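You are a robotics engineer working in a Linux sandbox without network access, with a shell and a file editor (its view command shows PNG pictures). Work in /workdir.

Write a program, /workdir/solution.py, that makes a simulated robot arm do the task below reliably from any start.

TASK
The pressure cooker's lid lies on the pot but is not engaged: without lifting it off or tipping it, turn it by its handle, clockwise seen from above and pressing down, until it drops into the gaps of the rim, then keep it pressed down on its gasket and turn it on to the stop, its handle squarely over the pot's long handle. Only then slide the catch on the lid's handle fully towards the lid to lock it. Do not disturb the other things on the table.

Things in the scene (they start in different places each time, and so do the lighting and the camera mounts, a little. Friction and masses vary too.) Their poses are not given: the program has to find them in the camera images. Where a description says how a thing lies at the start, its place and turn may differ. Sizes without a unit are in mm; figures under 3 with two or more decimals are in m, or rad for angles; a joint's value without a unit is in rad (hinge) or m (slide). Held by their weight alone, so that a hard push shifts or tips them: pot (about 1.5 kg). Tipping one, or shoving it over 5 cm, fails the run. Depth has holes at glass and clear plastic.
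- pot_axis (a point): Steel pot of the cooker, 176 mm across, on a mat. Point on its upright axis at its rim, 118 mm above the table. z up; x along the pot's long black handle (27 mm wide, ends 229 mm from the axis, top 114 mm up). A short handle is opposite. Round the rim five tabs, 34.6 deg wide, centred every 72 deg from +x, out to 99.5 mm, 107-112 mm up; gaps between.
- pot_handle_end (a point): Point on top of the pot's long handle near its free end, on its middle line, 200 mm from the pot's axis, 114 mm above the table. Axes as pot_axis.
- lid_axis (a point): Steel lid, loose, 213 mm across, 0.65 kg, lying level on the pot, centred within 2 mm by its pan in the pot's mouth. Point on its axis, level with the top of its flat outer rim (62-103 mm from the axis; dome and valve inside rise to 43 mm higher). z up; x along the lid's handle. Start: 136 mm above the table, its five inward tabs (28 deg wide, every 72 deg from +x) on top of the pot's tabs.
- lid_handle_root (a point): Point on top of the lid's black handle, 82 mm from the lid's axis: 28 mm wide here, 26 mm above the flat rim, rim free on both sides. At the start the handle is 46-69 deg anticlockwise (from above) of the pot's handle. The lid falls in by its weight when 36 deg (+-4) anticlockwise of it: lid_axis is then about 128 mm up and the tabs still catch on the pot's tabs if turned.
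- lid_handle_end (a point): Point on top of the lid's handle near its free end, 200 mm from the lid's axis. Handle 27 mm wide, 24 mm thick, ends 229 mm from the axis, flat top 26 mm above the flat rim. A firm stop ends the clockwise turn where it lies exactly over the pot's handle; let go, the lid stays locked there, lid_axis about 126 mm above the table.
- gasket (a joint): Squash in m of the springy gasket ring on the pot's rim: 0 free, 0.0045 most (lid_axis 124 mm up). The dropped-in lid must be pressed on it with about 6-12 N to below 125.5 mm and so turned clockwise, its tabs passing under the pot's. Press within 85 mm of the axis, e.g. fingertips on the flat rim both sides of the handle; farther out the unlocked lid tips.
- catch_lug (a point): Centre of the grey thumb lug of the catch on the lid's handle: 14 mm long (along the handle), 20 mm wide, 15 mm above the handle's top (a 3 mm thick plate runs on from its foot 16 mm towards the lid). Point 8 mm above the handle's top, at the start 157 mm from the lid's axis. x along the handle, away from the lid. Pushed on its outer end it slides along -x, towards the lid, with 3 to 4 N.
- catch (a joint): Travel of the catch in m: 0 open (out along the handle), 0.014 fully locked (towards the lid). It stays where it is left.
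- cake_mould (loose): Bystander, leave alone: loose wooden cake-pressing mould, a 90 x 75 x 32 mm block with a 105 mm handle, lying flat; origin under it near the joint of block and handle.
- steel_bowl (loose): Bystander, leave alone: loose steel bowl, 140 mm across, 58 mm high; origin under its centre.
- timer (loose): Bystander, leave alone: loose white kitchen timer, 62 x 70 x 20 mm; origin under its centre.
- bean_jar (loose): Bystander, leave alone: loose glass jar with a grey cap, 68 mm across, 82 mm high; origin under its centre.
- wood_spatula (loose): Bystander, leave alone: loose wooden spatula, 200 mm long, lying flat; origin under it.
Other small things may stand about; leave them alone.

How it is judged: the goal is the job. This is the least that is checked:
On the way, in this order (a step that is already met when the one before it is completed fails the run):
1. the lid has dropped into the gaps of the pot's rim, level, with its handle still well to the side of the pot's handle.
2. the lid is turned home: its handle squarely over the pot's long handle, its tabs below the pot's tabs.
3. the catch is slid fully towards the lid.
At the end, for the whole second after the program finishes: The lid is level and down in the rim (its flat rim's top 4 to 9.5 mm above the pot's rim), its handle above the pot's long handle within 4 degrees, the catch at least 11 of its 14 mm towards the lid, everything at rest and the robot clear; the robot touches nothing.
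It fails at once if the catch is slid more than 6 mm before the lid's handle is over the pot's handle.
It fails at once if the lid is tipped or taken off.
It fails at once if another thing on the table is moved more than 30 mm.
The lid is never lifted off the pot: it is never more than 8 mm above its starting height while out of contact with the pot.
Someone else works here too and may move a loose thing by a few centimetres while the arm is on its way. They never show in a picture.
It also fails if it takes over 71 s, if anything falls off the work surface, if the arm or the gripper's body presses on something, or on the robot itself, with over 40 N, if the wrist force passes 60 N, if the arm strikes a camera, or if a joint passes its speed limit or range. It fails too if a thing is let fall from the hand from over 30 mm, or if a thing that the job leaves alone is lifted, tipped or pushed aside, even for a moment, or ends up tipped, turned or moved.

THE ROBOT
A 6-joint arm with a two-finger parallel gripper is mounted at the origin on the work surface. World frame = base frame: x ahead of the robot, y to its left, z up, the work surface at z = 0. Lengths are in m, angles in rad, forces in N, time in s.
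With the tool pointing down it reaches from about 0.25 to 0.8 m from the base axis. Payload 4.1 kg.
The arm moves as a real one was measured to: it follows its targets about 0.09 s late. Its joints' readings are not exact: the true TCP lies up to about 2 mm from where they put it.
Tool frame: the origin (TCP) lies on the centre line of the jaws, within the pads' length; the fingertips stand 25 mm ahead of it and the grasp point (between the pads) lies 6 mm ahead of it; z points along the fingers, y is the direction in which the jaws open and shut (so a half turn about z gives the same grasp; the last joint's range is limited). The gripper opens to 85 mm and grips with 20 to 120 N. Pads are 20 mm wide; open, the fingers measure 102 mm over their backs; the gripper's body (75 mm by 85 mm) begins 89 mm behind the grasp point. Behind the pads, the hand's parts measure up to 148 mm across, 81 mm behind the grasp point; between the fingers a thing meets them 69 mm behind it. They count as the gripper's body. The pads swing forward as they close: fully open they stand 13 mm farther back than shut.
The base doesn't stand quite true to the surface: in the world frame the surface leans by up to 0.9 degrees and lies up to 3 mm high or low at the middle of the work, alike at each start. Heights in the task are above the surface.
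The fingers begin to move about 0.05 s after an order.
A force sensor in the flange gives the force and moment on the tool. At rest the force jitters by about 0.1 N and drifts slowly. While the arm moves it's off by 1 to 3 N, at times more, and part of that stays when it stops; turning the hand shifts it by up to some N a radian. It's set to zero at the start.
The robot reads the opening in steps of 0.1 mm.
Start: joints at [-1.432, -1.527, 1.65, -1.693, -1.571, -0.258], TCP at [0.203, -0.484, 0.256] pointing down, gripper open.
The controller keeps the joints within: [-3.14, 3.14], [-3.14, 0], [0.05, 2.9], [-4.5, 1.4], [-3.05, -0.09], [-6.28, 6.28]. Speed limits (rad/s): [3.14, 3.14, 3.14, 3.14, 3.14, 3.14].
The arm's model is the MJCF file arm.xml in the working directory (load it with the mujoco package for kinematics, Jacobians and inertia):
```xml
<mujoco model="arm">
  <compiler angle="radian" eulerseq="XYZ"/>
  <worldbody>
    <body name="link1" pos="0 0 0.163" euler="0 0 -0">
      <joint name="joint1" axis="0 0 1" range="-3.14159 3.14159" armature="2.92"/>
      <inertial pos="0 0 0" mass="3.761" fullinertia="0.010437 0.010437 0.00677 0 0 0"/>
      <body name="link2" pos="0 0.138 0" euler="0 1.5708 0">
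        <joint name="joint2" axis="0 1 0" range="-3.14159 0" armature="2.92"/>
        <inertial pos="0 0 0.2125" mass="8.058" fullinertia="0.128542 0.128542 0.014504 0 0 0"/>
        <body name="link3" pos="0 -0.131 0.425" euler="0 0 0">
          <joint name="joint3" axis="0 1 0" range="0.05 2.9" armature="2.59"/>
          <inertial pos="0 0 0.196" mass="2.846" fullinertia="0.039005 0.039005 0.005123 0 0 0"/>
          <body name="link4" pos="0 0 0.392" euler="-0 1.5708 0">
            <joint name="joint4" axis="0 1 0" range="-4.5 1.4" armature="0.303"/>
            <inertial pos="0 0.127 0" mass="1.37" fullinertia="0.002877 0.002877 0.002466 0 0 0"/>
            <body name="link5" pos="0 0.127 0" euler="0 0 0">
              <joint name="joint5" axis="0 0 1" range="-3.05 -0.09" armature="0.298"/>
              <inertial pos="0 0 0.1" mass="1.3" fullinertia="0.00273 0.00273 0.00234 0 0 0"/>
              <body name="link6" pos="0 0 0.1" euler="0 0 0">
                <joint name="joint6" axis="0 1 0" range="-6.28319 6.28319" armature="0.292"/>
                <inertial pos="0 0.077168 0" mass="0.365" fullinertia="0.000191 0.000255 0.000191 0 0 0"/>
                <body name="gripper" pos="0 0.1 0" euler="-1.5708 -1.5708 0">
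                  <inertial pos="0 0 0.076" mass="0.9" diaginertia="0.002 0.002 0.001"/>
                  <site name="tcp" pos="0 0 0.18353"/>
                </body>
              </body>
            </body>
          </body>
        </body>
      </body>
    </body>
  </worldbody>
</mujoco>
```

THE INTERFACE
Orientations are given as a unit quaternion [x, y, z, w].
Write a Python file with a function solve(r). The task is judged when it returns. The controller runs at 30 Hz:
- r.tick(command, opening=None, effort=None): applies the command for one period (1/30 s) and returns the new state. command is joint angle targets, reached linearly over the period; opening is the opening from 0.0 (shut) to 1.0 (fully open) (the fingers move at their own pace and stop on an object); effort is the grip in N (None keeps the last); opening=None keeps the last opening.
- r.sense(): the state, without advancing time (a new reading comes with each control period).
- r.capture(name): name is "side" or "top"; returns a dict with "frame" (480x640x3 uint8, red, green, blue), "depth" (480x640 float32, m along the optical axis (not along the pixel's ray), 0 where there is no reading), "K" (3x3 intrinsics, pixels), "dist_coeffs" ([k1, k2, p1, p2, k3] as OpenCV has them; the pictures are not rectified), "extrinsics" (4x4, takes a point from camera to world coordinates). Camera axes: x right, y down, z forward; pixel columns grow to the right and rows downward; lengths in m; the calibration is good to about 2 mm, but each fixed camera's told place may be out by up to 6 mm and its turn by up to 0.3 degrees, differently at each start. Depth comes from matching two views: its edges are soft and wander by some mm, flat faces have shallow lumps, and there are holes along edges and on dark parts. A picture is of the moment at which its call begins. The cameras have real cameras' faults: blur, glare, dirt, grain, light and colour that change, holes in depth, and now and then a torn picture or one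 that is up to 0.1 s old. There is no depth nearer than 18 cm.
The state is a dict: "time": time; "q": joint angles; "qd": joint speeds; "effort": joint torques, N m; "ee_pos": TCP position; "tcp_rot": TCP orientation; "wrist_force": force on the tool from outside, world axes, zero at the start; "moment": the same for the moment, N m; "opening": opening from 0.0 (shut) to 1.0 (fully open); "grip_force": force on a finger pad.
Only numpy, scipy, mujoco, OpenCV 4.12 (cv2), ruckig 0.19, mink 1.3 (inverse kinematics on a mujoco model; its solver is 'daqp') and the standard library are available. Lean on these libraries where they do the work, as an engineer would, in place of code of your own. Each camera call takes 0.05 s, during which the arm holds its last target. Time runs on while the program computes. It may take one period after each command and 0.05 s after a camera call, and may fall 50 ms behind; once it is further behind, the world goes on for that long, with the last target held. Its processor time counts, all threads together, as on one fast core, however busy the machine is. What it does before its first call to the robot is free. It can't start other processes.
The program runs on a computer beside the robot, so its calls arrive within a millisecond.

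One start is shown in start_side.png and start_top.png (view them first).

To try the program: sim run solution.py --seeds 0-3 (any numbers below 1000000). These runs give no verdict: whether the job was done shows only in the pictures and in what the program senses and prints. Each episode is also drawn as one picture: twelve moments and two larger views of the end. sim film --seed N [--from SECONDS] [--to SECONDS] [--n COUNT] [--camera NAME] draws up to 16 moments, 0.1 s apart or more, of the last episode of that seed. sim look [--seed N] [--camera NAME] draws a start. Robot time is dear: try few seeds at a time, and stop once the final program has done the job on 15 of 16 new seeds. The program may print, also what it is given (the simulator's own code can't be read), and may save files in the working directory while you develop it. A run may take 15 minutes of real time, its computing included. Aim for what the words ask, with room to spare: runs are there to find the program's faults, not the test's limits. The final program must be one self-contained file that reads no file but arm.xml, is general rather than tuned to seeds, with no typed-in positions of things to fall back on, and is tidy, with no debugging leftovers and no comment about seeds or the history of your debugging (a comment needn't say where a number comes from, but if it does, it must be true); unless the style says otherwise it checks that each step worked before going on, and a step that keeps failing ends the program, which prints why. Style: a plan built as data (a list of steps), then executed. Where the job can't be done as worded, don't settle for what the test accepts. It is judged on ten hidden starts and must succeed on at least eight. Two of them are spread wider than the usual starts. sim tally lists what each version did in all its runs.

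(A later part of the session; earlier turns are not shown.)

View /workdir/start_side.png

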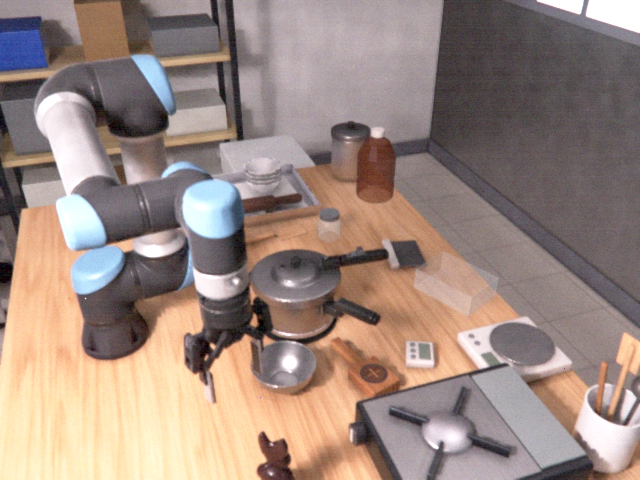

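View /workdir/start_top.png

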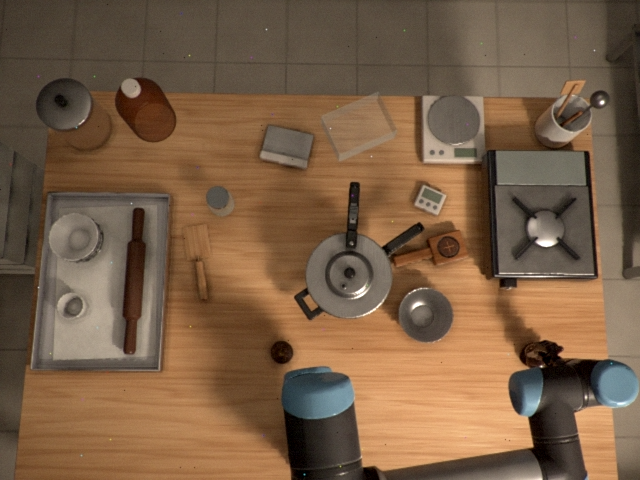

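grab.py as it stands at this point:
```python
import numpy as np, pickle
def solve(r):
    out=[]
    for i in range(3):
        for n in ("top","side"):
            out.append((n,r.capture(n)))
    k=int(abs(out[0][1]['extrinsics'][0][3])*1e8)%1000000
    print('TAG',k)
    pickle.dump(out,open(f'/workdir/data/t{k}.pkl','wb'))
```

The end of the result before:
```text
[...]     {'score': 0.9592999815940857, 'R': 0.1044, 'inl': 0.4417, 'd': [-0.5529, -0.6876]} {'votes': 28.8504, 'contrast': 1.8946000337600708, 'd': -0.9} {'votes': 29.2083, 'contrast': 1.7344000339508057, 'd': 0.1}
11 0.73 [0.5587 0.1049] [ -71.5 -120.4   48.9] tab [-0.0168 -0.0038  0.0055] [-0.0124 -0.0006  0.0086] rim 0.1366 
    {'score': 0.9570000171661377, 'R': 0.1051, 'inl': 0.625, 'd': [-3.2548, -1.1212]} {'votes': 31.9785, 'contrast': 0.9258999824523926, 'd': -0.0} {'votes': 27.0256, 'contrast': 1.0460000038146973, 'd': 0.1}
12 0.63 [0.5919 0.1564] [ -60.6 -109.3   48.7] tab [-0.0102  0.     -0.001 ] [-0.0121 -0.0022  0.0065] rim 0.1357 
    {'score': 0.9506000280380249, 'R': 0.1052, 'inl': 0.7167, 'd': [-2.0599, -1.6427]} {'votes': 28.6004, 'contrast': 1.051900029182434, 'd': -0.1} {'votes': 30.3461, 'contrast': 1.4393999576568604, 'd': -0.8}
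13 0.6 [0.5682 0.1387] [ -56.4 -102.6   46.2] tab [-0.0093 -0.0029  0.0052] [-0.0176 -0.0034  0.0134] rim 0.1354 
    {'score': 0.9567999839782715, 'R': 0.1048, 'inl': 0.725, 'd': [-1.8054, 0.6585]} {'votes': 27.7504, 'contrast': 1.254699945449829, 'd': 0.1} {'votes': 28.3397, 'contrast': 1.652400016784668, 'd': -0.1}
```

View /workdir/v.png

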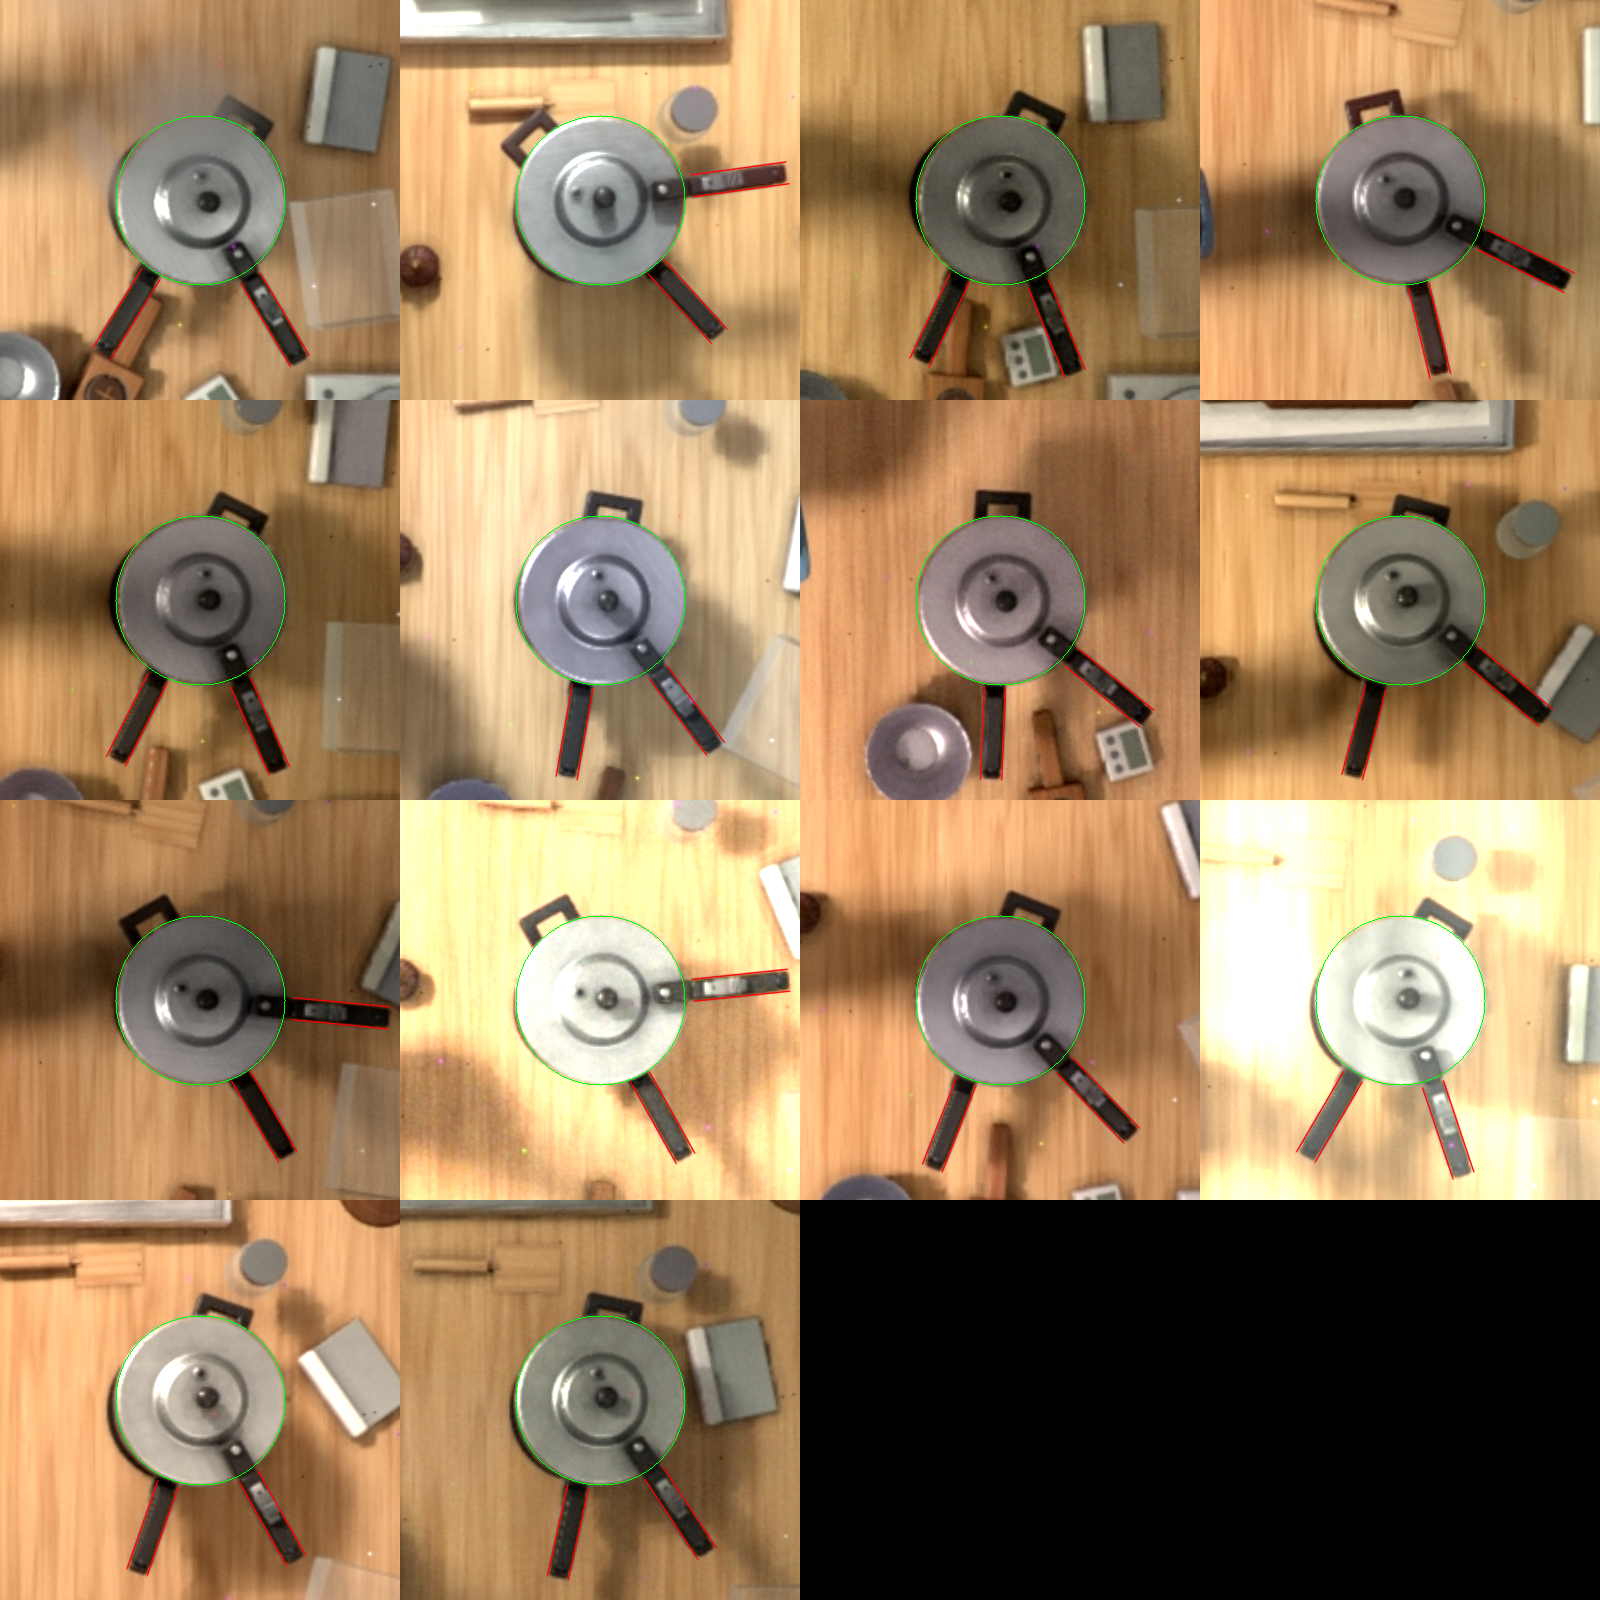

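```bash
cd /workdir; cat > arm_part.py <<'E'
import mink, mujoco
from ruckig import InputParameter, Ruckig, Trajectory
DT=1/30; TIP=0.025
class Arm:
    def __init__(self, r):
        model = mujoco.MjModel.from_xml_path("arm.xml")
        self.config = mink.Configuration(model)
        self.task = mink.FrameTask("tcp", "site", position_cost=1.0, orientation_cost=0.5)
        self.r = r
        self.state = r.sense()
        self.config.update(np.array(self.state["q"]))
        self.up=np.array([0,0,1.])
        tcp=self.config.get_transform_frame_to_world("tcp","site")
        R=tcp.rotation().as_matrix()
        self.target=np.r_[tcp.translation()+TIP*R[:,2], np.arctan2(R[1,0],R[0,0])]
        self.zero=np.zeros(3)
    def command(self,target,opening=None):
        x=np.r_[unit(target[3]),0]; x-=self.up*(x@self.up); x/=np.linalg.norm(x)
        R=np.c_[x,np.cross(-self.up,x),-self.up]
        self.task.set_target(mink.SE3.from_rotation_and_translation(mink.SO3.from_matrix(R),target[:3]+TIP*self.up))
        for _ in range(2):
            self.config.integrate_inplace(mink.solve_ik(self.config,[self.task],1.0,"daqp",damping=1e-9),1.0)
        self.target=np.array(target,float)
        self.state=self.r.tick(self.config.q,opening,20)
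    @property
    def tip(self): return np.array(self.state['ee_pos'])-TIP*self.up
    @property
    def force(self): return np.array(self.state['wrist_force'])-self.zero
    def hold(self,t,opening=None):
        f=[]
        for _ in range(round(t/DT)):
            self.command(self.target,opening); f.append(self.force)
        return np.mean(f,0)
    def tare(self):
        self.hold(0.2); self.zero=self.zero+self.hold(0.17)
    def move(self,goal,speed=0.4,opening=None):
        inp=InputParameter(4); inp.current_position=self.target.tolist(); inp.target_position=list(goal)
        inp.max_velocity=[speed]*3+[1.6]; inp.max_acceleration=[1.2]*3+[5]; inp.max_jerk=[10]*3+[40]
        tr=Trajectory(4); Ruckig(4).calculate(inp,tr)
        for t in np.arange(DT,tr.duration+DT,DT):
            self.command(np.array(tr.at_time(min(t,tr.duration))[0]),opening)
    def feel(self,d,reach,force,speed):
        for _ in range(int(reach/speed/DT)):
            self.command(self.target+np.r_[d*speed*DT,0])
            if -self.force@d>force: return True
        return False
E
cat > logw.py <<'E'

import pickle as _pk, builtins as _b
class _Log:
    def __init__(s,r): s.r=r; s.rows=[]; s.marks=[]; s.shots=[]
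    def sense(s): return s.r.sense()
    def capture(s,n):
        c=s.r.capture(n); s.shots.append((n,c)); return c
    def tick(s,q,opening=None,effort=None):
        st=s.r.tick(q,opening,effort); s.rows.append((np.array(q),st)); return st
_solve=solve
def solve(r):
    L=_Log(r)
    try: _solve(L)
    finally:
        k=int(abs(L.shots[0][1]['extrinsics'][0][3])*1e8)%1000000
        print('TAG',k); _pk.dump((L.rows,L.shots),open(f'/workdir/data/t{k}.pkl','wb'))
E
cat > exp.py <<'E'
def solve(r):
    arm=Arm(r)
    v=View([r.capture('top') for _ in range(3)])
    c,_=find_lid(v); a,_=find_handle(v,c,.162); b,_=find_handle(v,c,.114)
    print(c,np.degrees([a,b]))
    n=np.r_[-v.table[:2],1]; arm.up=n/np.linalg.norm(n)
    def P(ang,rad,h,yaw):
        xy=c+unit(ang)*rad; return np.r_[xy,v.table_z(xy)+h,yaw]
    T=lambda m:print(round(arm.state['time'],2),m)
    rows=[]
    for k,(off,yo) in enumerate(((-90,-90),(150,-30),((np.degrees(a-b))/2,)*2)):
        an=b+np.radians(off); yaw=b+np.radians(yo)
        arm.move(P(an,.14,.23,yaw),opening=0.0)
        arm.move(P(an,.14,.122,yaw))
        arm.tare(); T('probe')
        ok=arm.feel(-np.r_[unit(an),0],.045,4.5,.01)
        f=arm.hold(.3); T((ok,f,arm.tip))
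        rows.append((*unit(an),1,unit(an)@arm.tip[:2]))
        arm.move(arm.target+np.r_[unit(an)*.01,0,0]); arm.move(arm.target+[0,0,.108,0])
    rows=np.array(rows); sol=np.linalg.solve(rows[:,:3],rows[:,3]); print(sol,sol[:2]-c); c=sol[:2]
    arm.move(P(a,.078,.21,a),opening=.5); arm.move(P(a,.078,.15,a)); arm.hold(.5,opening=.032/.085)
    arm.tare(); T('down')
    arm.feel(-arm.up,.03,3,.006); f=arm.hold(.3); h=arm.tip[2]-v.table_z(arm.tip[:2]); T((f,h))
    h0=h; h=arm.target[2]-v.table_z(arm.target[:2])
    ang=a
    while ang>b+np.radians(36):
        ang-=np.radians(8)*DT; h+=np.clip((arm.force[2]-4)*.00015,-.001,.003)*DT
        arm.command(P(ang,.078,h,ang))
    T('dropped?'); print(arm.hold(.3)); arm.tare()
    arm.feel(-arm.up,.016,9,.005); f=arm.hold(.3); T((f,arm.tip[2]-v.table_z(arm.tip[:2])-h0))
    h=arm.target[2]-v.table_z(arm.target[:2])
    while ang>b-np.radians(6):
        ang-=np.radians(8)*DT; h+=np.clip((arm.force[2]-10)*.00015,-.001,.003)*DT
        arm.command(P(ang,.078,h,ang))
        if arm.force[:2]@unit(ang+np.pi/2)>22: break
    T(('stop',np.degrees(ang-b))); arm.hold(.3)
    arm.move(P(ang+.02,.078,h,ang+.02)); arm.hold(.4,opening=.5);arm.move(P(ang,.078,.21,ang))
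    arm.move(P(b,.19,.21,b),opening=0.); arm.move(P(b,.19,h0-.01+.026+.005,b)); arm.tare(); T('catch')
    arm.feel(-np.r_[unit(b),0],.04,7,.008); f=arm.hold(.3); T((f,(arm.tip[:2]-c)@unit(b)))
    arm.move(arm.target+np.r_[unit(b)*.01,0,0]); arm.move(arm.target+[0,0,.108,0])
E
cat > run.sh <<'E'
#!/bin/bash
# usage: run.sh seeds files...
s=$1; shift; cat "$@" logw.py > dev.py; sim run dev.py --seeds $s > o.txt; cat o.txt
python3 - <<'P'
import re,os
for s,k in re.findall(r'seed (\d+):.*?TAG (\d+)',open('o.txt').read(),re.S): os.rename(f'data/t{k}.pkl',f'data/log{s}.pkl')
P
E
chmod +x run.sh; time ./run.sh 3 percep.py arm_part.py exp.py; ls pics
```

```text
seed 3: ran (45.92 s)
  peaks (forces smoothed over 0.04 s; joint_speed as a share of its limit): {'wrist_N': 16.83, 'joint_speed': 0.83}
  printed:
    [0.44136845 0.03533518] [-26.4 -76.6]
    2.95 probe
    6.12 (True, array([-4.6134813 , -1.37877493,  1.91173088]), array([0.33268555, 0.00939613, 0.13036565]))
    9.38 probe
    11.65 (True, array([ 0.9960344 ,  5.07056402, -0.94782882]), array([0.47578963, 0.15118131, 0.12688752]))
    14.88 probe
    18.12 (True, array([ 4.66698787, -3.74116566, -1.13089283]), array([ 0.51052571, -0.05171098,  0.12794312]))
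    [0.44304847 0.04121888 0.11473324] [0.00168002 0.0058837 ]
    21.35 down
    25.55 (array([-3.56804959,  1.49030299,  8.43596823]), np.float64(0.12709347175916189))
    27.35 dropped?
    [1.44234138 2.88739425 0.67901584]
    29.65 (array([-2.68393323,  0.76482347, 12.96799441]), np.float64(-0.006374452948743503))
    34.88 ('stop', np.float64(-6.066666666666934))
    38.25 catch
    43.55 (array([ 1.83329712, -5.60330911,  1.44855978]), np.float64(0.15067004579260562))
    TAG 30670
seed 3 drawn, picture: /workdir/pics/film_15_3.png
1 run
film_15_3.png

real	3m35.068s
user	0m0.202s
sys	0m0.067s
```

View /workdir/pics/film_15_3.png

```bash
cd /workdir; cat > dump.py <<'E'
import pickle,sys,numpy as np
from scipy.spatial.transform import Rotation as Ro
rows,_=pickle.load(open(f'data/log{sys.argv[1]}.pkl','rb'))
t0,t1,st=float(sys.argv[2]),float(sys.argv[3]),int(sys.argv[4])
for q,s in [x for x in rows if t0<=x[1]['time']<=t1][::st]:
    R=Ro.from_quat(s['tcp_rot']).as_matrix(); tip=s['ee_pos']+.025*R[:,2]
    F=R.T@s['wrist_force']*[1,-1,-1]; M=R.T@s['moment']*[1,-1,-1]
    print('%6.2f tip %7.1f %7.1f %6.2f h %6.2f yaw %7.2f F %6.2f %6.2f %6.2f M %6.2f %6.2f %6.3f op %.1f g %.1f'%(s['time'],*tip*1e3,1e3*(tip[2]+.013*tip[0]+.002*tip[1]),np.degrees(np.arctan2(R[1,0],R[0,0])),*F,*M,s['opening']*85,s['grip_force']))
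E
python3 dump.py 3 2.6 6.3 3; echo; python3 dump.py 3 21 35.3 4; echo;  python3 dump.py 3 38 43.7 4
```

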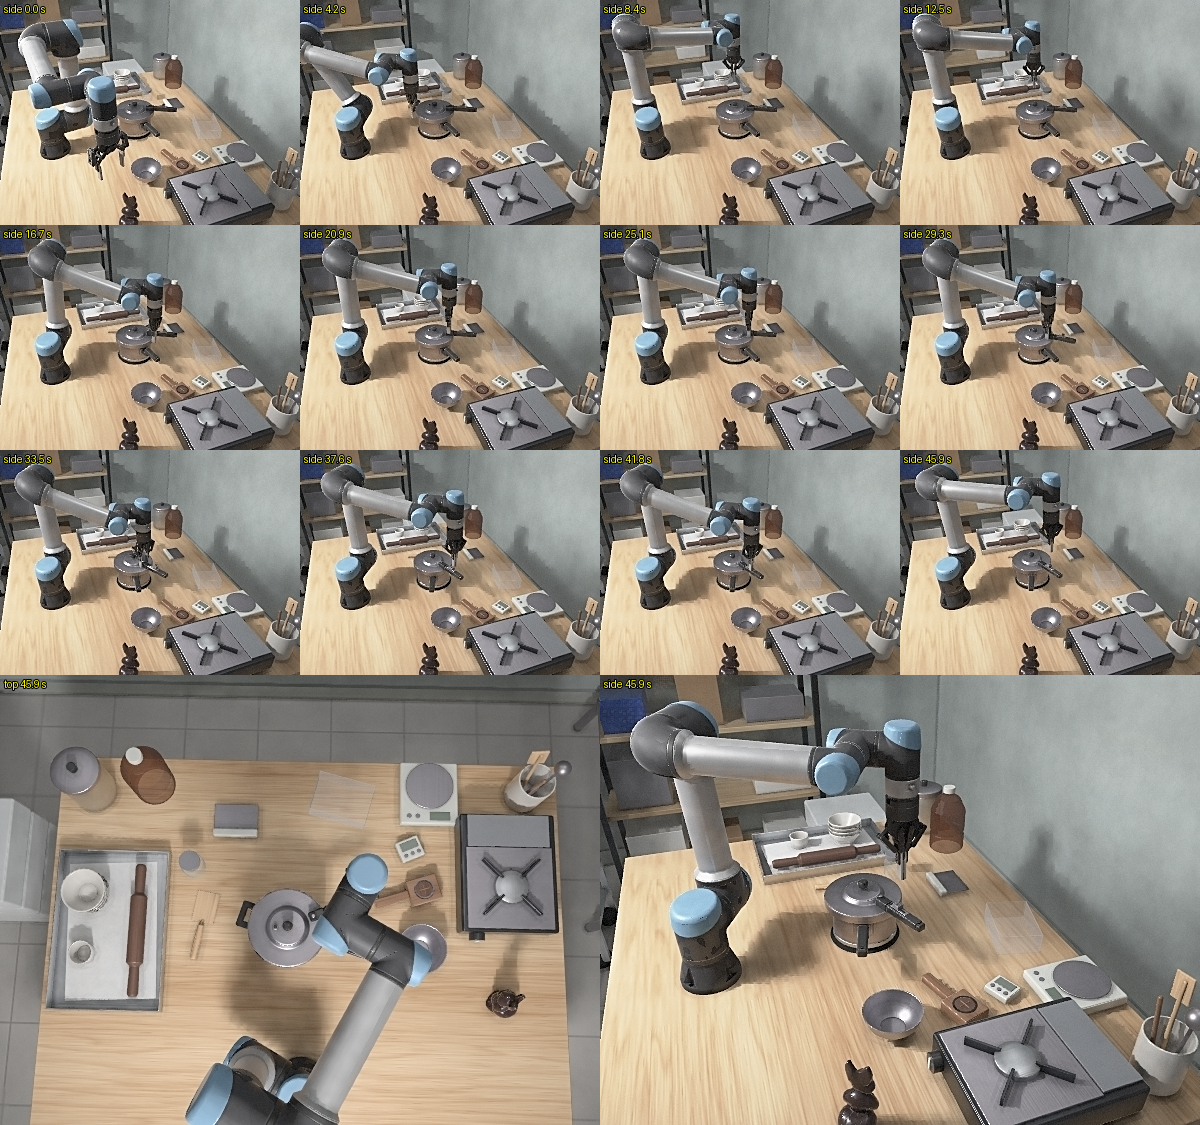

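```text
  2.62 tip   304.9     3.0 131.31 h 135.28 yaw -166.60 F   1.22   2.95  -1.15 M   0.04   0.02  0.031 op 0.0 g 0.0
  2.72 tip   305.1     2.9 130.52 h 134.50 yaw -166.60 F   1.65   3.05  -0.77 M   0.04   0.02  0.032 op 0.0 g 0.0
  2.82 tip   305.2     2.9 130.50 h 134.47 yaw -166.60 F   1.64   3.34  -0.39 M   0.04   0.02  0.026 op 0.0 g 0.0
  2.92 tip   305.2     2.9 130.49 h 134.46 yaw -166.60 F   1.42   3.23  -0.87 M   0.04   0.01  0.030 op 0.0 g 0.0
  3.02 tip   305.3     2.9 130.45 h 134.42 yaw -166.60 F   1.77   3.73  -0.95 M   0.04  -0.00  0.021 op 0.0 g 0.0
  3.12 tip   306.0     3.1 130.48 h 134.46 yaw -166.60 F   1.13   3.39  -0.76 M   0.04   0.02  0.035 op 0.0 g 0.0
  3.22 tip   307.0     3.3 130.48 h 134.48 yaw -166.60 F   1.30   4.15  -0.27 M   0.04   0.02  0.026 op 0.0 g 0.0
  3.32 tip   307.9     3.5 130.48 h 134.49 yaw -166.60 F   1.44   3.85  -0.57 M   0.04   0.01  0.031 op 0.0 g 0.0
  3.42 tip   308.9     3.8 130.48 h 134.50 yaw -166.60 F   1.71   3.63  -0.86 M   0.04   0.01  0.033 op 0.0 g 0.0
  3.52 tip   309.9     4.0 130.48 h 134.52 yaw -166.60 F   1.49   3.81  -0.70 M   0.05   0.02  0.033 op 0.0 g 0.0
  3.62 tip   310.8     4.2 130.48 h 134.53 yaw -166.60 F   1.51   3.42  -1.21 M   0.05   0.02  0.033 op 0.0 g 0.0
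  3.72 tip   311.8     4.5 130.48 h 134.54 yaw -166.60 F   2.06   3.49  -0.94 M   0.04   0.01  0.030 op 0.0 g 0.0
  3.82 tip   312.8     4.7 130.48 h 134.56 yaw -166.60 F   1.34   3.31  -0.58 M   0.03   0.01  0.031 op 0.0 g 0.0
  3.92 tip   313.8     4.9 130.48 h 134.57 yaw -166.60 F   1.48   2.92  -0.91 M   0.04   0.01  0.031 op 0.0 g 0.0
  4.02 tip   314.7     5.2 130.48 h 134.58 yaw -166.60 F   0.94   3.06  -0.95 M   0.03   0.02  0.023 op 0.0 g 0.0
  4.12 tip   315.7     5.4 130.48 h 134.60 yaw -166.60 F   1.65   3.28  -0.46 M   0.04   0.01  0.028 op 0.0 g 0.0
  4.22 tip   316.7     5.6 130.48 h 134.61 yaw -166.60 F   1.15   3.23  -0.58 M   0.04   0.02  0.029 op 0.0 g 0.0
  4.32 tip   317.7     5.9 130.48 h 134.62 yaw -166.60 F   1.52   3.34  -0.67 M   0.04   0.01  0.027 op 0.0 g 0.0
  4.42 tip   318.6     6.1 130.48 h 134.64 yaw -166.60 F   2.09   3.36  -0.49 M   0.04   0.00  0.034 op 0.0 g 0.0
  4.52 tip   319.6     6.3 130.48 h 134.65 yaw -166.60 F   2.21   3.21  -0.51 M   0.04   0.00  0.033 op 0.0 g 0.0
  4.62 tip   320.6     6.6 130.48 h 134.66 yaw -166.60 F   1.78   3.46  -0.36 M   0.04   0.01  0.024 op 0.0 g 0.0
  4.72 tip   321.5     6.8 130.48 h 134.67 yaw -166.60 F   1.94   2.88  -0.52 M   0.03   0.01  0.025 op 0.0 g 0.0
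  4.82 tip   322.5     7.0 130.48 h 134.69 yaw -166.60 F   1.86   2.55  -0.28 M   0.03   0.01  0.024 op 0.0 g 0.0
  4.92 tip   323.5     7.2 130.48 h 134.70 yaw -166.60 F   1.95   2.95  -0.73 M   0.04   0.01  0.029 op 0.0 g 0.0
  5.02 tip   324.5     7.5 130.47 h 134.71 yaw -166.60 F   1.76   3.17  -0.99 M   0.04   0.02  0.029 op 0.0 g 0.0
  5.12 tip   325.4     7.7 130.48 h 134.73 yaw -166.60 F   0.99   3.59  -0.68 M   0.04   0.02  0.025 op 0.0 g 0.0
  5.22 tip   326.4     7.9 130.48 h 134.74 yaw -166.60 F   1.42   3.16  -1.36 M   0.03   0.03  0.021 op 0.0 g 0.0
  5.32 tip   327.4     8.2 130.48 h 134.75 yaw -166.60 F   1.22   3.37  -0.63 M   0.04   0.02  0.025 op 0.0 g 0.0
  5.42 tip   328.3     8.4 130.48 h 134.76 yaw -166.60 F   1.23   3.49  -0.97 M   0.03   0.02  0.025 op 0.0 g 0.0
  5.52 tip   329.3     8.6 130.48 h 134.78 yaw -166.60 F   0.98   3.02  -0.97 M   0.04  -0.01  0.024 op 0.0 g 0.1
  5.62 tip   330.2     8.8 130.43 h 134.74 yaw -166.60 F   2.25   3.57  -0.80 M   0.06  -0.45  0.023 op 0.0 g 0.8
  5.72 tip   331.1     9.1 130.44 h 134.76 yaw -166.60 F   2.22   3.36  -0.15 M   0.05  -0.45  0.023 op 0.0 g 0.8
  5.82 tip   331.9     9.2 130.35 h 134.68 yaw -166.61 F   6.80   3.77   1.85 M   0.05  -1.96  0.013 op -0.0 g 3.3
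  5.92 tip   332.5     9.4 130.37 h 134.71 yaw -166.61 F   6.23   3.77   0.65 M   0.12  -1.57  0.016 op -0.0 g 2.7
  6.02 tip   332.6     9.4 130.37 h 134.71 yaw -166.61 F   6.37   3.44   1.10 M   0.11  -1.68  0.020 op -0.0 g 2.8
  6.12 tip   332.7     9.4 130.37 h 134.71 yaw -166.61 F   6.71   3.67   1.34 M   0.11  -1.68  0.014 op -0.0 g 2.8
  6.22 tip   332.5     9.3 130.38 h 134.72 yaw -166.61 F   4.82   3.39   0.88 M   0.01  -1.08  0.020 op -0.0 g 1.9

 21.02 tip   512.9     6.5 155.47 h 162.15 yaw  -26.41 F  -1.46  -0.35  -0.97 M   0.02  -0.00 -0.006 op 32.0 g 0.0
 21.15 tip   512.9     6.5 155.47 h 162.15 yaw  -26.41 F  -1.03  -0.46  -0.74 M   0.01  -0.00 -0.001 op 32.0 g 0.0
 21.28 tip   512.9     6.5 155.47 h 162.15 yaw  -26.41 F  -1.19  -0.61  -0.69 M   0.01  -0.00 -0.007 op 32.0 g 0.0
 21.42 tip   512.9     6.5 155.44 h 162.12 yaw  -26.41 F  -1.11  -0.35  -0.51 M   0.01  -0.00 -0.005 op 32.0 g 0.0
 21.55 tip   512.9     6.5 154.79 h 161.47 yaw  -26.41 F  -1.38  -0.44  -0.57 M   0.01   0.00 -0.010 op 32.0 g 0.0
 21.68 tip   512.9     6.5 153.99 h 160.67 yaw  -26.41 F  -1.36  -0.43  -0.51 M   0.01   0.00 -0.006 op 32.0 g 0.0
 21.82 tip   512.9     6.5 153.18 h 159.86 yaw  -26.41 F  -1.39  -0.03   0.25 M   0.02  -0.01 -0.003 op 32.0 g 0.0
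 21.95 tip   512.9     6.5 152.39 h 159.07 yaw  -26.41 F  -1.34  -0.45   0.05 M   0.01  -0.01 -0.003 op 32.0 g 0.0
 22.08 tip   512.9     6.5 151.58 h 158.26 yaw  -26.41 F  -1.33  -0.34  -0.66 M   0.02   0.00 -0.004 op 32.0 g 0.0
 22.22 tip   512.8     6.5 150.78 h 157.46 yaw  -26.41 F  -1.57  -0.64  -0.44 M   0.02   0.00 -0.012 op 32.0 g 0.0
 22.35 tip   512.8     6.5 149.98 h 156.66 yaw  -26.41 F  -1.61  -0.22   0.17 M   0.01  -0.01 -0.005 op 32.0 g 0.0
 22.48 tip   512.8     6.5 149.18 h 155.86 yaw  -26.41 F  -1.85  -0.51   0.12 M   0.02   0.01 -0.005 op 32.0 g 0.0
 22.62 tip   512.8     6.5 148.39 h 155.07 yaw  -26.41 F  -1.35  -0.40  -0.12 M   0.02   0.00 -0.008 op 32.0 g 0.0
 22.75 tip   512.8     6.5 147.58 h 154.26 yaw  -26.41 F  -1.25  -0.18  -0.10 M   0.02   0.00 -0.001 op 32.0 g 0.0
 22.88 tip   512.8     6.5 146.79 h 153.47 yaw  -26.41 F  -1.58  -0.24  -0.28 M   0.02  -0.00  0.001 op 32.0 g 0.0
 23.02 tip   512.8     6.5 145.99 h 152.67 yaw  -26.41 F  -0.62  -0.10  -0.49 M   0.02   0.00 -0.004 op 32.0 g 0.0
 23.15 tip   512.8     6.5 145.19 h 151.87 yaw  -26.41 F  -1.07   0.09  -0.51 M   0.03   0.01 -0.001 op 32.0 g 0.0
 23.28 tip   512.8     6.5 144.38 h 151.06 yaw  -26.41 F  -0.84   0.28  -0.51 M   0.03  -0.00  0.000 op 32.0 g 0.0
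 23.42 tip   512.7     6.5 143.58 h 150.26 yaw  -26.41 F  -0.90  -0.24  -0.66 M   0.02  -0.01 -0.001 op 32.0 g 0.0
 23.55 tip   512.7     6.5 142.79 h 149.47 yaw  -26.41 F  -0.89   0.19  -0.60 M   0.02   0.00 -0.006 op 32.0 g 0.0
 23.68 tip   512.7     6.4 141.98 h 148.66 yaw  -26.41 F  -1.06   0.03  -0.84 M   0.02   0.00 -0.001 op 32.0 g 0.0
 23.82 tip   512.7     6.4 141.19 h 147.87 yaw  -26.41 F  -1.69   0.18  -0.36 M   0.02   0.01 -0.009 op 32.0 g 0.0
 23.95 tip   512.7     6.4 140.39 h 147.06 yaw  -26.41 F  -1.94  -0.06   0.09 M   0.02   0.00 -0.006 op 32.0 g 0.0
 24.08 tip   512.7     6.4 139.58 h 146.26 yaw  -26.41 F  -1.29   0.22  -0.18 M   0.01  -0.01 -0.005 op 32.0 g 0.0
 24.22 tip   512.7     6.4 138.79 h 145.47 yaw  -26.41 F  -1.94  -0.45  -0.54 M   0.02   0.01 -0.004 op 32.0 g 0.0
 24.35 tip   512.7     6.4 137.99 h 144.67 yaw  -26.41 F  -1.83   0.23  -0.25 M   0.02   0.01  0.000 op 32.0 g 0.0
 24.48 tip   512.7     6.4 137.19 h 143.87 yaw  -26.41 F  -1.57  -0.34  -0.22 M   0.02   0.00 -0.003 op 32.0 g 0.0
 24.62 tip   512.6     6.4 136.39 h 143.06 yaw  -26.41 F  -1.46  -0.08  -0.08 M   0.02  -0.00 -0.005 op 32.0 g 0.0
 24.75 tip   512.6     6.4 135.58 h 142.26 yaw  -26.41 F  -1.66  -0.39  -0.34 M   0.02   0.01 -0.004 op 32.0 g 0.0
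 24.88 tip   512.6     6.4 134.79 h 141.47 yaw  -26.41 F  -1.89  -0.39  -0.75 M   0.02   0.01 -0.010 op 32.0 g 0.0
 25.02 tip   512.6     6.4 133.98 h 140.66 yaw  -26.41 F  -2.13   0.18  -0.51 M   0.02   0.01 -0.008 op 32.0 g 0.0
 25.15 tip   512.6     6.4 133.18 h 139.86 yaw  -26.41 F  -1.76   0.33  -0.18 M   0.02   0.01 -0.002 op 32.0 g 0.0
 25.28 tip   512.7     6.4 132.57 h 139.25 yaw  -26.40 F  -5.11  -0.69   6.89 M  -0.14   0.97  0.023 op 32.0 g 3.8
 25.42 tip   512.7     6.4 132.57 h 139.24 yaw  -26.40 F  -5.01  -0.93   7.69 M  -0.18   1.04  0.035 op 32.0 g 4.1
 25.55 tip   512.7     6.4 132.57 h 139.24 yaw  -26.40 F  -5.18  -0.91   7.79 M  -0.17   1.04  0.035 op 32.0 g 4.1
 25.68 tip   512.8     6.1 132.58 h 139.26 yaw  -26.84 F  -3.61   0.41   6.26 M   0.41   0.65  0.117 op 32.0 g 3.2
 25.82 tip   512.3     5.0 132.62 h 139.29 yaw  -27.85 F  -1.57   2.05   4.08 M   0.66   0.18  0.071 op 32.0 g 2.4
 25.95 tip   511.6     3.7 132.63 h 139.29 yaw  -28.92 F  -1.55   2.07   3.35 M   0.66   0.17  0.059 op 32.0 g 2.2
 26.08 tip   510.9     2.4 132.64 h 139.29 yaw  -29.98 F  -1.77   2.35   2.26 M   0.83  -0.05  0.013 op 32.0 g 1.9
 26.22 tip   510.3     1.2 132.66 h 139.30 yaw  -31.05 F  -0.61   3.24   2.11 M   0.97  -0.21  0.003 op 32.0 g 1.7
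 26.35 tip   509.5    -0.0 132.67 h 139.29 yaw  -32.12 F  -0.92   3.21   2.67 M   1.01  -0.18  0.004 op 32.0 g 1.8
 26.48 tip   508.8    -1.3 132.68 h 139.29 yaw  -33.18 F   0.05   3.42   2.37 M   1.02  -0.27  0.002 op 32.0 g 1.9
 26.62 tip   508.0    -2.5 132.69 h 139.29 yaw  -34.25 F   0.23   3.33   2.97 M   0.99  -0.28  0.005 op 32.0 g 2.0
 26.75 tip   507.2    -3.7 132.69 h 139.28 yaw  -35.32 F   0.17   2.77   2.30 M   0.98  -0.27 -0.000 op 32.0 g 1.9
 26.88 tip   506.3    -4.9 132.68 h 139.25 yaw  -36.39 F   0.61   2.95   2.43 M   1.01  -0.29 -0.001 op 32.0 g 1.9
 27.02 tip   505.3    -6.1 132.57 h 139.13 yaw  -37.45 F   0.13   2.52  -0.12 M   0.84  -0.35 -0.013 op 32.0 g 1.4
 27.15 tip   504.2    -7.1 132.30 h 138.84 yaw  -38.52 F  -1.56   3.16   0.18 M   1.09   0.32  0.043 op 32.0 g 1.7
 27.28 tip   503.4    -8.2 132.33 h 138.85 yaw  -39.58 F  -1.85   2.34   0.01 M   0.93   0.20  0.030 op 32.0 g 1.5
 27.42 tip   502.5    -9.2 132.30 h 138.82 yaw  -40.57 F  -1.42   2.20   0.21 M   0.88   0.17  0.023 op 32.0 g 1.4
 27.55 tip   502.3    -9.4 132.30 h 138.81 yaw  -40.78 F  -2.15   2.40  -0.14 M   0.95   0.19  0.033 op 32.0 g 1.5
 27.68 tip   502.3    -9.4 132.30 h 138.82 yaw  -40.79 F  -1.78   2.31  -0.05 M   0.95   0.20  0.033 op 32.0 g 1.5
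 27.82 tip   502.3    -9.4 132.30 h 138.82 yaw  -40.79 F  -1.88   2.35   0.34 M   0.95   0.19  0.029 op 32.0 g 1.5
 27.95 tip   502.3    -9.4 132.30 h 138.82 yaw  -40.79 F  -1.86   2.40  -0.11 M   0.95   0.20  0.023 op 32.0 g 1.5
 28.08 tip   502.3    -9.4 132.27 h 138.78 yaw  -40.79 F  -1.78   2.34   0.13 M   0.94   0.22  0.028 op 32.0 g 1.5
 28.22 tip   502.4    -9.5 131.80 h 138.31 yaw  -40.79 F  -1.79   2.14   1.79 M   0.88   0.20  0.026 op 32.0 g 1.4
 28.35 tip   502.4    -9.5 131.19 h 137.71 yaw  -40.79 F  -1.00   2.24   2.05 M   0.89   0.12  0.024 op 32.0 g 1.4
 28.48 tip   502.4    -9.5 130.54 h 137.06 yaw  -40.79 F  -1.27   2.53   2.12 M   0.92   0.09  0.022 op 32.0 g 1.4
 28.62 tip   502.4    -9.5 129.89 h 136.41 yaw  -40.79 F  -1.18   2.72   1.94 M   0.94   0.08  0.032 op 32.0 g 1.5
 28.75 tip   502.4    -9.5 129.22 h 135.74 yaw  -40.79 F  -0.88   3.00   2.21 M   0.95   0.08  0.030 op 32.0 g 1.5
 28.88 tip   502.4    -9.5 128.56 h 135.08 yaw  -40.79 F  -0.92   2.88   2.07 M   0.97   0.08  0.030 op 32.0 g 1.5
 29.02 tip   502.4    -9.5 127.91 h 134.42 yaw  -40.79 F  -0.93   2.94   2.49 M   0.98   0.08  0.032 op 32.0 g 1.5
 29.15 tip   502.4    -9.5 127.24 h 133.76 yaw  -40.79 F  -1.39   2.88   2.82 M   0.99   0.08  0.033 op 32.0 g 1.8
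 29.28 tip   502.5    -9.6 126.75 h 133.26 yaw  -40.79 F  -2.82   1.93   7.30 M   0.87   0.52  0.049 op 32.0 g 3.8
 29.42 tip   502.6    -9.6 126.47 h 132.98 yaw  -40.79 F  -4.32   1.03  12.95 M   0.66   1.09  0.088 op 32.0 g 6.5
 29.55 tip   502.6    -9.6 126.44 h 132.96 yaw  -40.79 F  -4.19   0.91  12.96 M   0.62   1.16  0.089 op 32.0 g 6.6
 29.68 tip   502.6    -9.6 126.45 h 132.96 yaw  -40.80 F  -4.43   1.11  13.27 M   0.64   1.16  0.091 op 32.0 g 6.6
 29.82 tip   502.2   -10.0 126.50 h 133.01 yaw  -41.46 F  -3.70   3.88  11.78 M   1.40   0.85  0.117 op 32.0 g 7.4
 29.95 tip   501.4   -11.2 126.58 h 133.07 yaw  -42.50 F  -1.45   4.06  10.81 M   1.46   0.38  0.122 op 32.0 g 7.8
 30.08 tip   500.5   -12.3 126.62 h 133.10 yaw  -43.57 F  -1.34   3.89  10.22 M   1.39   0.21  0.134 op 32.0 g 8.4
 30.22 tip   499.4   -13.4 126.65 h 133.11 yaw  -44.64 F  -0.93   3.41  10.11 M   1.30   0.15  0.153 op 32.0 g 9.0
 30.35 tip   498.4   -14.5 126.67 h 133.12 yaw  -45.70 F  -0.30   3.09   9.67 M   1.26   0.08  0.161 op 32.0 g 9.1
 30.48 tip   497.4   -15.5 126.69 h 133.12 yaw  -46.77 F  -0.17   2.97   9.18 M   1.26   0.10  0.159 op 32.0 g 9.3
 30.62 tip   496.3   -16.5 126.71 h 133.12 yaw  -47.84 F  -0.55   3.11   9.59 M   1.25   0.09  0.168 op 32.0 g 9.6
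 30.75 tip   495.2   -17.5 126.72 h 133.13 yaw  -48.90 F  -0.55   3.55  10.24 M   1.24   0.08  0.167 op 32.0 g 9.7
 30.88 tip   494.1   -18.4 126.74 h 133.12 yaw  -49.97 F  -0.11   3.49  10.60 M   1.21   0.05  0.176 op 32.0 g 9.8
 31.02 tip   493.0   -19.4 126.77 h 133.14 yaw  -51.04 F  -0.79   3.65   9.99 M   1.26   0.04  0.165 op 32.0 g 9.5
 31.15 tip   491.9   -20.3 126.79 h 133.15 yaw  -52.10 F   0.23   3.81   9.73 M   1.25   0.03  0.173 op 32.0 g 9.6
 31.28 tip   490.7   -21.2 126.81 h 133.14 yaw  -53.17 F  -0.69   3.34   9.57 M   1.22   0.05  0.173 op 32.0 g 9.8
 31.42 tip   489.6   -22.0 126.83 h 133.15 yaw  -54.24 F  -0.27   3.23   9.77 M   1.21   0.03  0.169 op 32.0 g 9.8
 31.55 tip   488.4   -22.9 126.84 h 133.15 yaw  -55.30 F  -0.46   4.02   9.51 M   1.26   0.03  0.161 op 32.0 g 9.5
 31.68 tip   487.2   -23.7 126.87 h 133.15 yaw  -56.37 F  -0.06   3.60   9.72 M   1.25   0.02  0.174 op 32.0 g 9.8
 31.82 tip   486.0   -24.5 126.89 h 133.15 yaw  -57.44 F   0.13   3.20  10.11 M   1.22   0.00  0.174 op 32.0 g 9.9
 31.95 tip   484.8   -25.3 126.91 h 133.16 yaw  -58.50 F   0.46   4.10   9.51 M   1.25  -0.02  0.167 op 32.0 g 9.6
 32.08 tip   483.5   -26.0 126.93 h 133.16 yaw  -59.57 F   0.00   3.65   9.41 M   1.27   0.00  0.164 op 32.0 g 9.7
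 32.22 tip   482.3   -26.8 126.94 h 133.16 yaw  -60.64 F   0.05   3.44   9.78 M   1.25  -0.02  0.170 op 32.0 g 9.9
 32.35 tip   481.0   -27.5 126.96 h 133.16 yaw  -61.70 F   0.43   2.82   9.64 M   1.24  -0.02  0.167 op 32.0 g 10.0
 32.48 tip   479.7   -28.2 126.98 h 133.16 yaw  -62.77 F   0.76   3.16   9.51 M   1.28  -0.03  0.165 op 32.0 g 9.7
 32.62 tip   478.5   -28.9 127.00 h 133.17 yaw  -63.84 F   1.16   3.37   9.89 M   1.27  -0.06  0.171 op 32.0 g 9.9
 32.75 tip   477.1   -29.5 127.02 h 133.16 yaw  -64.91 F   0.15   3.83  10.68 M   1.25  -0.06  0.185 op 32.0 g 10.1
 32.88 tip   475.8   -30.1 127.05 h 133.18 yaw  -65.97 F   1.03   3.95   9.62 M   1.31  -0.08  0.174 op 32.0 g 9.7
 33.02 tip   474.5   -30.7 127.07 h 133.18 yaw  -67.04 F   0.20   3.70  10.21 M   1.29  -0.07  0.172 op 32.0 g 9.8
 33.15 tip   473.2   -31.3 127.10 h 133.19 yaw  -68.11 F   0.70   3.75   9.93 M   1.25  -0.09  0.187 op 32.0 g 10.0
 33.28 tip   471.8   -31.8 127.12 h 133.19 yaw  -69.17 F   0.73   4.27   9.62 M   1.29  -0.09  0.173 op 32.0 g 9.7
 33.42 tip   470.5   -32.3 127.14 h 133.19 yaw  -70.24 F   1.79   3.62  10.05 M   1.24  -0.12  0.182 op 32.0 g 10.0
 33.55 tip   469.1   -32.8 127.16 h 133.19 yaw  -71.30 F   1.74   3.65  10.11 M   1.16  -0.12  0.208 op 32.0 g 10.4
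 33.68 tip   467.7   -33.3 127.18 h 133.19 yaw  -72.37 F   0.55   3.14   9.58 M   1.04  -0.13  0.240 op 32.0 g 11.0
 33.82 tip   466.3   -33.8 127.20 h 133.19 yaw  -73.44 F   1.00   2.93  10.17 M   0.96  -0.19  0.271 op 32.0 g 11.2
 33.95 tip   464.8   -34.2 127.22 h 133.19 yaw  -74.50 F   1.73   2.63  10.26 M   0.78  -0.20  0.325 op 32.0 g 12.1
 34.08 tip   463.4   -34.6 127.24 h 133.20 yaw  -75.57 F   1.86   2.66  10.56 M   0.69  -0.22  0.356 op 32.0 g 12.5
 34.22 tip   462.0   -35.0 127.27 h 133.21 yaw  -76.63 F   1.89   2.12  10.86 M   0.58  -0.28  0.351 op 32.0 g 12.5
 34.35 tip   460.5   -35.3 127.30 h 133.22 yaw  -77.70 F   1.61   2.10  11.01 M   0.46  -0.27  0.389 op 32.0 g 12.9
 34.48 tip   459.1   -35.6 127.33 h 133.23 yaw  -78.77 F   1.51   1.56  10.66 M   0.40  -0.26  0.401 op 32.0 g 13.1
 34.62 tip   457.6   -35.9 127.36 h 133.23 yaw  -79.83 F   2.07   1.63  10.07 M   0.36  -0.27  0.405 op 32.0 g 13.2
 34.75 tip   456.2   -36.1 127.37 h 133.23 yaw  -80.90 F   2.07   1.02  11.19 M   0.33  -0.28  0.414 op 32.0 g 13.2
 34.88 tip   454.7   -36.4 127.40 h 133.24 yaw  -81.97 F   2.07   0.87  10.75 M   0.32  -0.28  0.416 op 32.0 g 13.2
 35.02 tip   453.9   -36.5 127.42 h 133.25 yaw  -82.59 F   2.40   0.83  10.24 M   0.34  -0.28  0.396 op 32.0 g 13.0
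 35.15 tip   453.8   -36.5 127.42 h 133.25 yaw  -82.64 F   2.25   0.89  10.47 M   0.33  -0.27  0.401 op 32.0 g 13.1
 35.28 tip   453.9   -36.4 127.41 h 133.24 yaw  -82.60 F   2.17  -0.72  10.94 M  -0.05  -0.23  0.397 op 32.0 g 13.2

 38.02 tip   487.0  -143.6 154.93 h 160.97 yaw  -76.60 F   0.40  -0.36  -0.39 M   0.03   0.01 -0.004 op 0.0 g 0.0
 38.15 tip   487.1  -143.6 154.94 h 160.98 yaw  -76.60 F   0.04  -0.34  -0.35 M   0.02   0.01 -0.006 op 0.0 g 0.0
 38.28 tip   487.1  -143.6 154.94 h 160.99 yaw  -76.60 F   0.48  -0.45  -0.66 M   0.03  -0.00 -0.000 op 0.0 g 0.0
 38.42 tip   486.9  -143.0 154.94 h 160.98 yaw  -76.60 F   0.08   0.02  -0.62 M   0.03   0.00 -0.003 op 0.0 g 0.0
 38.55 tip   486.7  -141.9 154.94 h 160.99 yaw  -76.60 F   1.05  -0.07  -0.37 M   0.03  -0.01 -0.000 op 0.0 g 0.0
 38.68 tip   486.4  -140.9 154.95 h 160.99 yaw  -76.60 F   0.69   0.00  -0.33 M   0.03   0.00  0.004 op 0.0 g 0.0
 38.82 tip   486.2  -139.9 154.95 h 160.99 yaw  -76.60 F   0.46  -0.02  -0.61 M   0.03  -0.00  0.002 op 0.0 g 0.0
 38.95 tip   485.9  -138.8 154.95 h 160.99 yaw  -76.60 F   0.32  -0.37  -0.59 M   0.02   0.00  0.000 op 0.0 g 0.0
 39.08 tip   485.7  -137.8 154.94 h 160.98 yaw  -76.60 F   0.78   0.06  -0.06 M   0.03  -0.00  0.005 op 0.0 g 0.0
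 39.22 tip   485.4  -136.7 154.94 h 160.98 yaw  -76.60 F   0.80   0.55  -0.46 M   0.03  -0.00  0.005 op 0.0 g 0.0
 39.35 tip   485.2  -135.7 154.95 h 160.98 yaw  -76.60 F   0.78   0.59  -0.41 M   0.03  -0.00  0.008 op 0.0 g 0.0
 39.48 tip   485.0  -134.7 154.94 h 160.98 yaw  -76.60 F   0.30   0.21  -0.68 M   0.03   0.00  0.005 op 0.0 g 0.0
 39.62 tip   484.7  -133.6 154.94 h 160.98 yaw  -76.60 F   0.48   0.07   0.23 M   0.03  -0.00  0.000 op 0.0 g 0.0
 39.75 tip   484.5  -132.7 154.99 h 161.02 yaw  -76.60 F   2.80   0.05   0.46 M   0.00  -0.53 -0.003 op -0.0 g 0.9
 39.88 tip   484.3  -132.0 155.11 h 161.15 yaw  -76.61 F   4.03  -1.04   0.54 M  -0.12  -0.96 -0.002 op -0.0 g 1.6
 40.02 tip   484.0  -131.0 155.11 h 161.14 yaw  -76.61 F   4.62  -1.65   0.70 M  -0.24  -0.98  0.004 op -0.0 g 1.6
 40.15 tip   483.7  -129.9 155.10 h 161.13 yaw  -76.61 F   4.42  -1.71   0.25 M  -0.37  -0.99  0.003 op -0.0 g 1.7
 40.28 tip   483.5  -128.9 155.11 h 161.14 yaw  -76.61 F   4.11  -1.75   0.49 M  -0.33  -0.99  0.006 op -0.0 g 1.7
 40.42 tip   483.2  -127.9 155.11 h 161.14 yaw  -76.61 F   4.73  -1.90   0.07 M  -0.34  -0.99  0.005 op -0.0 g 1.7
 40.55 tip   483.0  -126.8 155.12 h 161.14 yaw  -76.61 F   4.72  -1.90  -0.04 M  -0.34  -1.00  0.009 op -0.0 g 1.7
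 40.68 tip   482.8  -125.8 155.12 h 161.14 yaw  -76.61 F   4.41  -1.82   0.62 M  -0.34  -1.00  0.005 op -0.0 g 1.7
 40.82 tip   482.5  -124.8 155.12 h 161.14 yaw  -76.61 F   4.17  -1.87   0.75 M  -0.36  -0.99  0.006 op -0.0 g 1.7
 40.95 tip   482.3  -123.7 155.12 h 161.14 yaw  -76.61 F   4.18  -1.33   0.63 M  -0.36  -0.99  0.002 op -0.0 g 1.7
 41.08 tip   482.0  -122.7 155.13 h 161.15 yaw  -76.61 F   4.05  -1.56   0.60 M  -0.35  -1.00  0.011 op -0.0 g 1.7
 41.22 tip   481.8  -121.7 155.13 h 161.15 yaw  -76.61 F   4.08  -1.38   0.28 M  -0.36  -1.00  0.012 op -0.0 g 1.7
 41.35 tip   481.5  -120.6 155.13 h 161.15 yaw  -76.61 F   4.37  -0.94   0.39 M  -0.36  -0.99  0.013 op -0.0 g 1.7
 41.48 tip   481.3  -119.6 155.14 h 161.16 yaw  -76.61 F   4.47  -1.19   0.39 M  -0.37  -1.00  0.017 op -0.0 g 1.7
 41.62 tip   481.0  -118.5 155.14 h 161.16 yaw  -76.61 F   3.65  -0.91   0.62 M  -0.37  -0.99  0.004 op -0.0 g 1.7
 41.75 tip   480.9  -117.7 155.23 h 161.24 yaw  -76.62 F   6.38  -0.43   0.74 M  -0.06  -1.54 -0.010 op -0.0 g 2.6
 41.88 tip   480.8  -116.7 155.28 h 161.30 yaw  -76.62 F   6.51   0.02   0.97 M   0.13  -1.60 -0.016 op 0.0 g 2.7
 42.02 tip   480.5  -115.6 155.29 h 161.30 yaw  -76.62 F   6.32   0.08   0.98 M   0.14  -1.60 -0.015 op 0.0 g 2.7
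 42.15 tip   480.3  -114.6 155.29 h 161.30 yaw  -76.62 F   6.66   0.25   0.55 M   0.15  -1.61 -0.023 op 0.0 g 2.7
 42.28 tip   480.0  -113.6 155.28 h 161.30 yaw  -76.62 F   6.41  -0.03   0.22 M   0.15  -1.60 -0.017 op 0.0 g 2.7
 42.42 tip   479.8  -112.5 155.28 h 161.30 yaw  -76.62 F   5.92   0.85   0.54 M   0.15  -1.59 -0.013 op 0.0 g 2.7
 42.55 tip   479.5  -111.5 155.28 h 161.29 yaw  -76.62 F   6.24   0.67   0.71 M   0.16  -1.59 -0.012 op 0.0 g 2.7
 42.68 tip   479.3  -110.4 155.28 h 161.29 yaw  -76.62 F   5.51   0.40   0.59 M   0.16  -1.59 -0.018 op 0.0 g 2.7
 42.82 tip   479.0  -109.4 155.29 h 161.29 yaw  -76.62 F   6.09   0.85   0.33 M   0.16  -1.59 -0.010 op 0.0 g 2.7
 42.95 tip   478.8  -108.4 155.28 h 161.29 yaw  -76.62 F   5.95   0.22   0.08 M   0.15  -1.58 -0.017 op 0.0 g 2.7
 43.08 tip   478.5  -107.3 155.28 h 161.29 yaw  -76.62 F   5.94   0.42   0.13 M   0.16  -1.60 -0.012 op 0.0 g 2.7
 43.22 tip   478.3  -106.3 155.28 h 161.29 yaw  -76.62 F   6.27   0.37   1.13 M   0.16  -1.60 -0.022 op 0.0 g 2.7
 43.35 tip   478.1  -105.4 155.27 h 161.28 yaw  -76.62 F   5.64   0.05   0.85 M   0.14  -1.53 -0.020 op 0.0 g 2.6
 43.48 tip   478.1  -105.4 155.29 h 161.29 yaw  -76.62 F   6.18   0.13   1.09 M   0.15  -1.59 -0.008 op 0.0 g 2.7
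 43.62 tip   478.1  -105.4 155.28 h 161.29 yaw  -76.62 F   5.99   0.10   0.78 M   0.11  -1.52 -0.017 op 0.0 g 2.6
```

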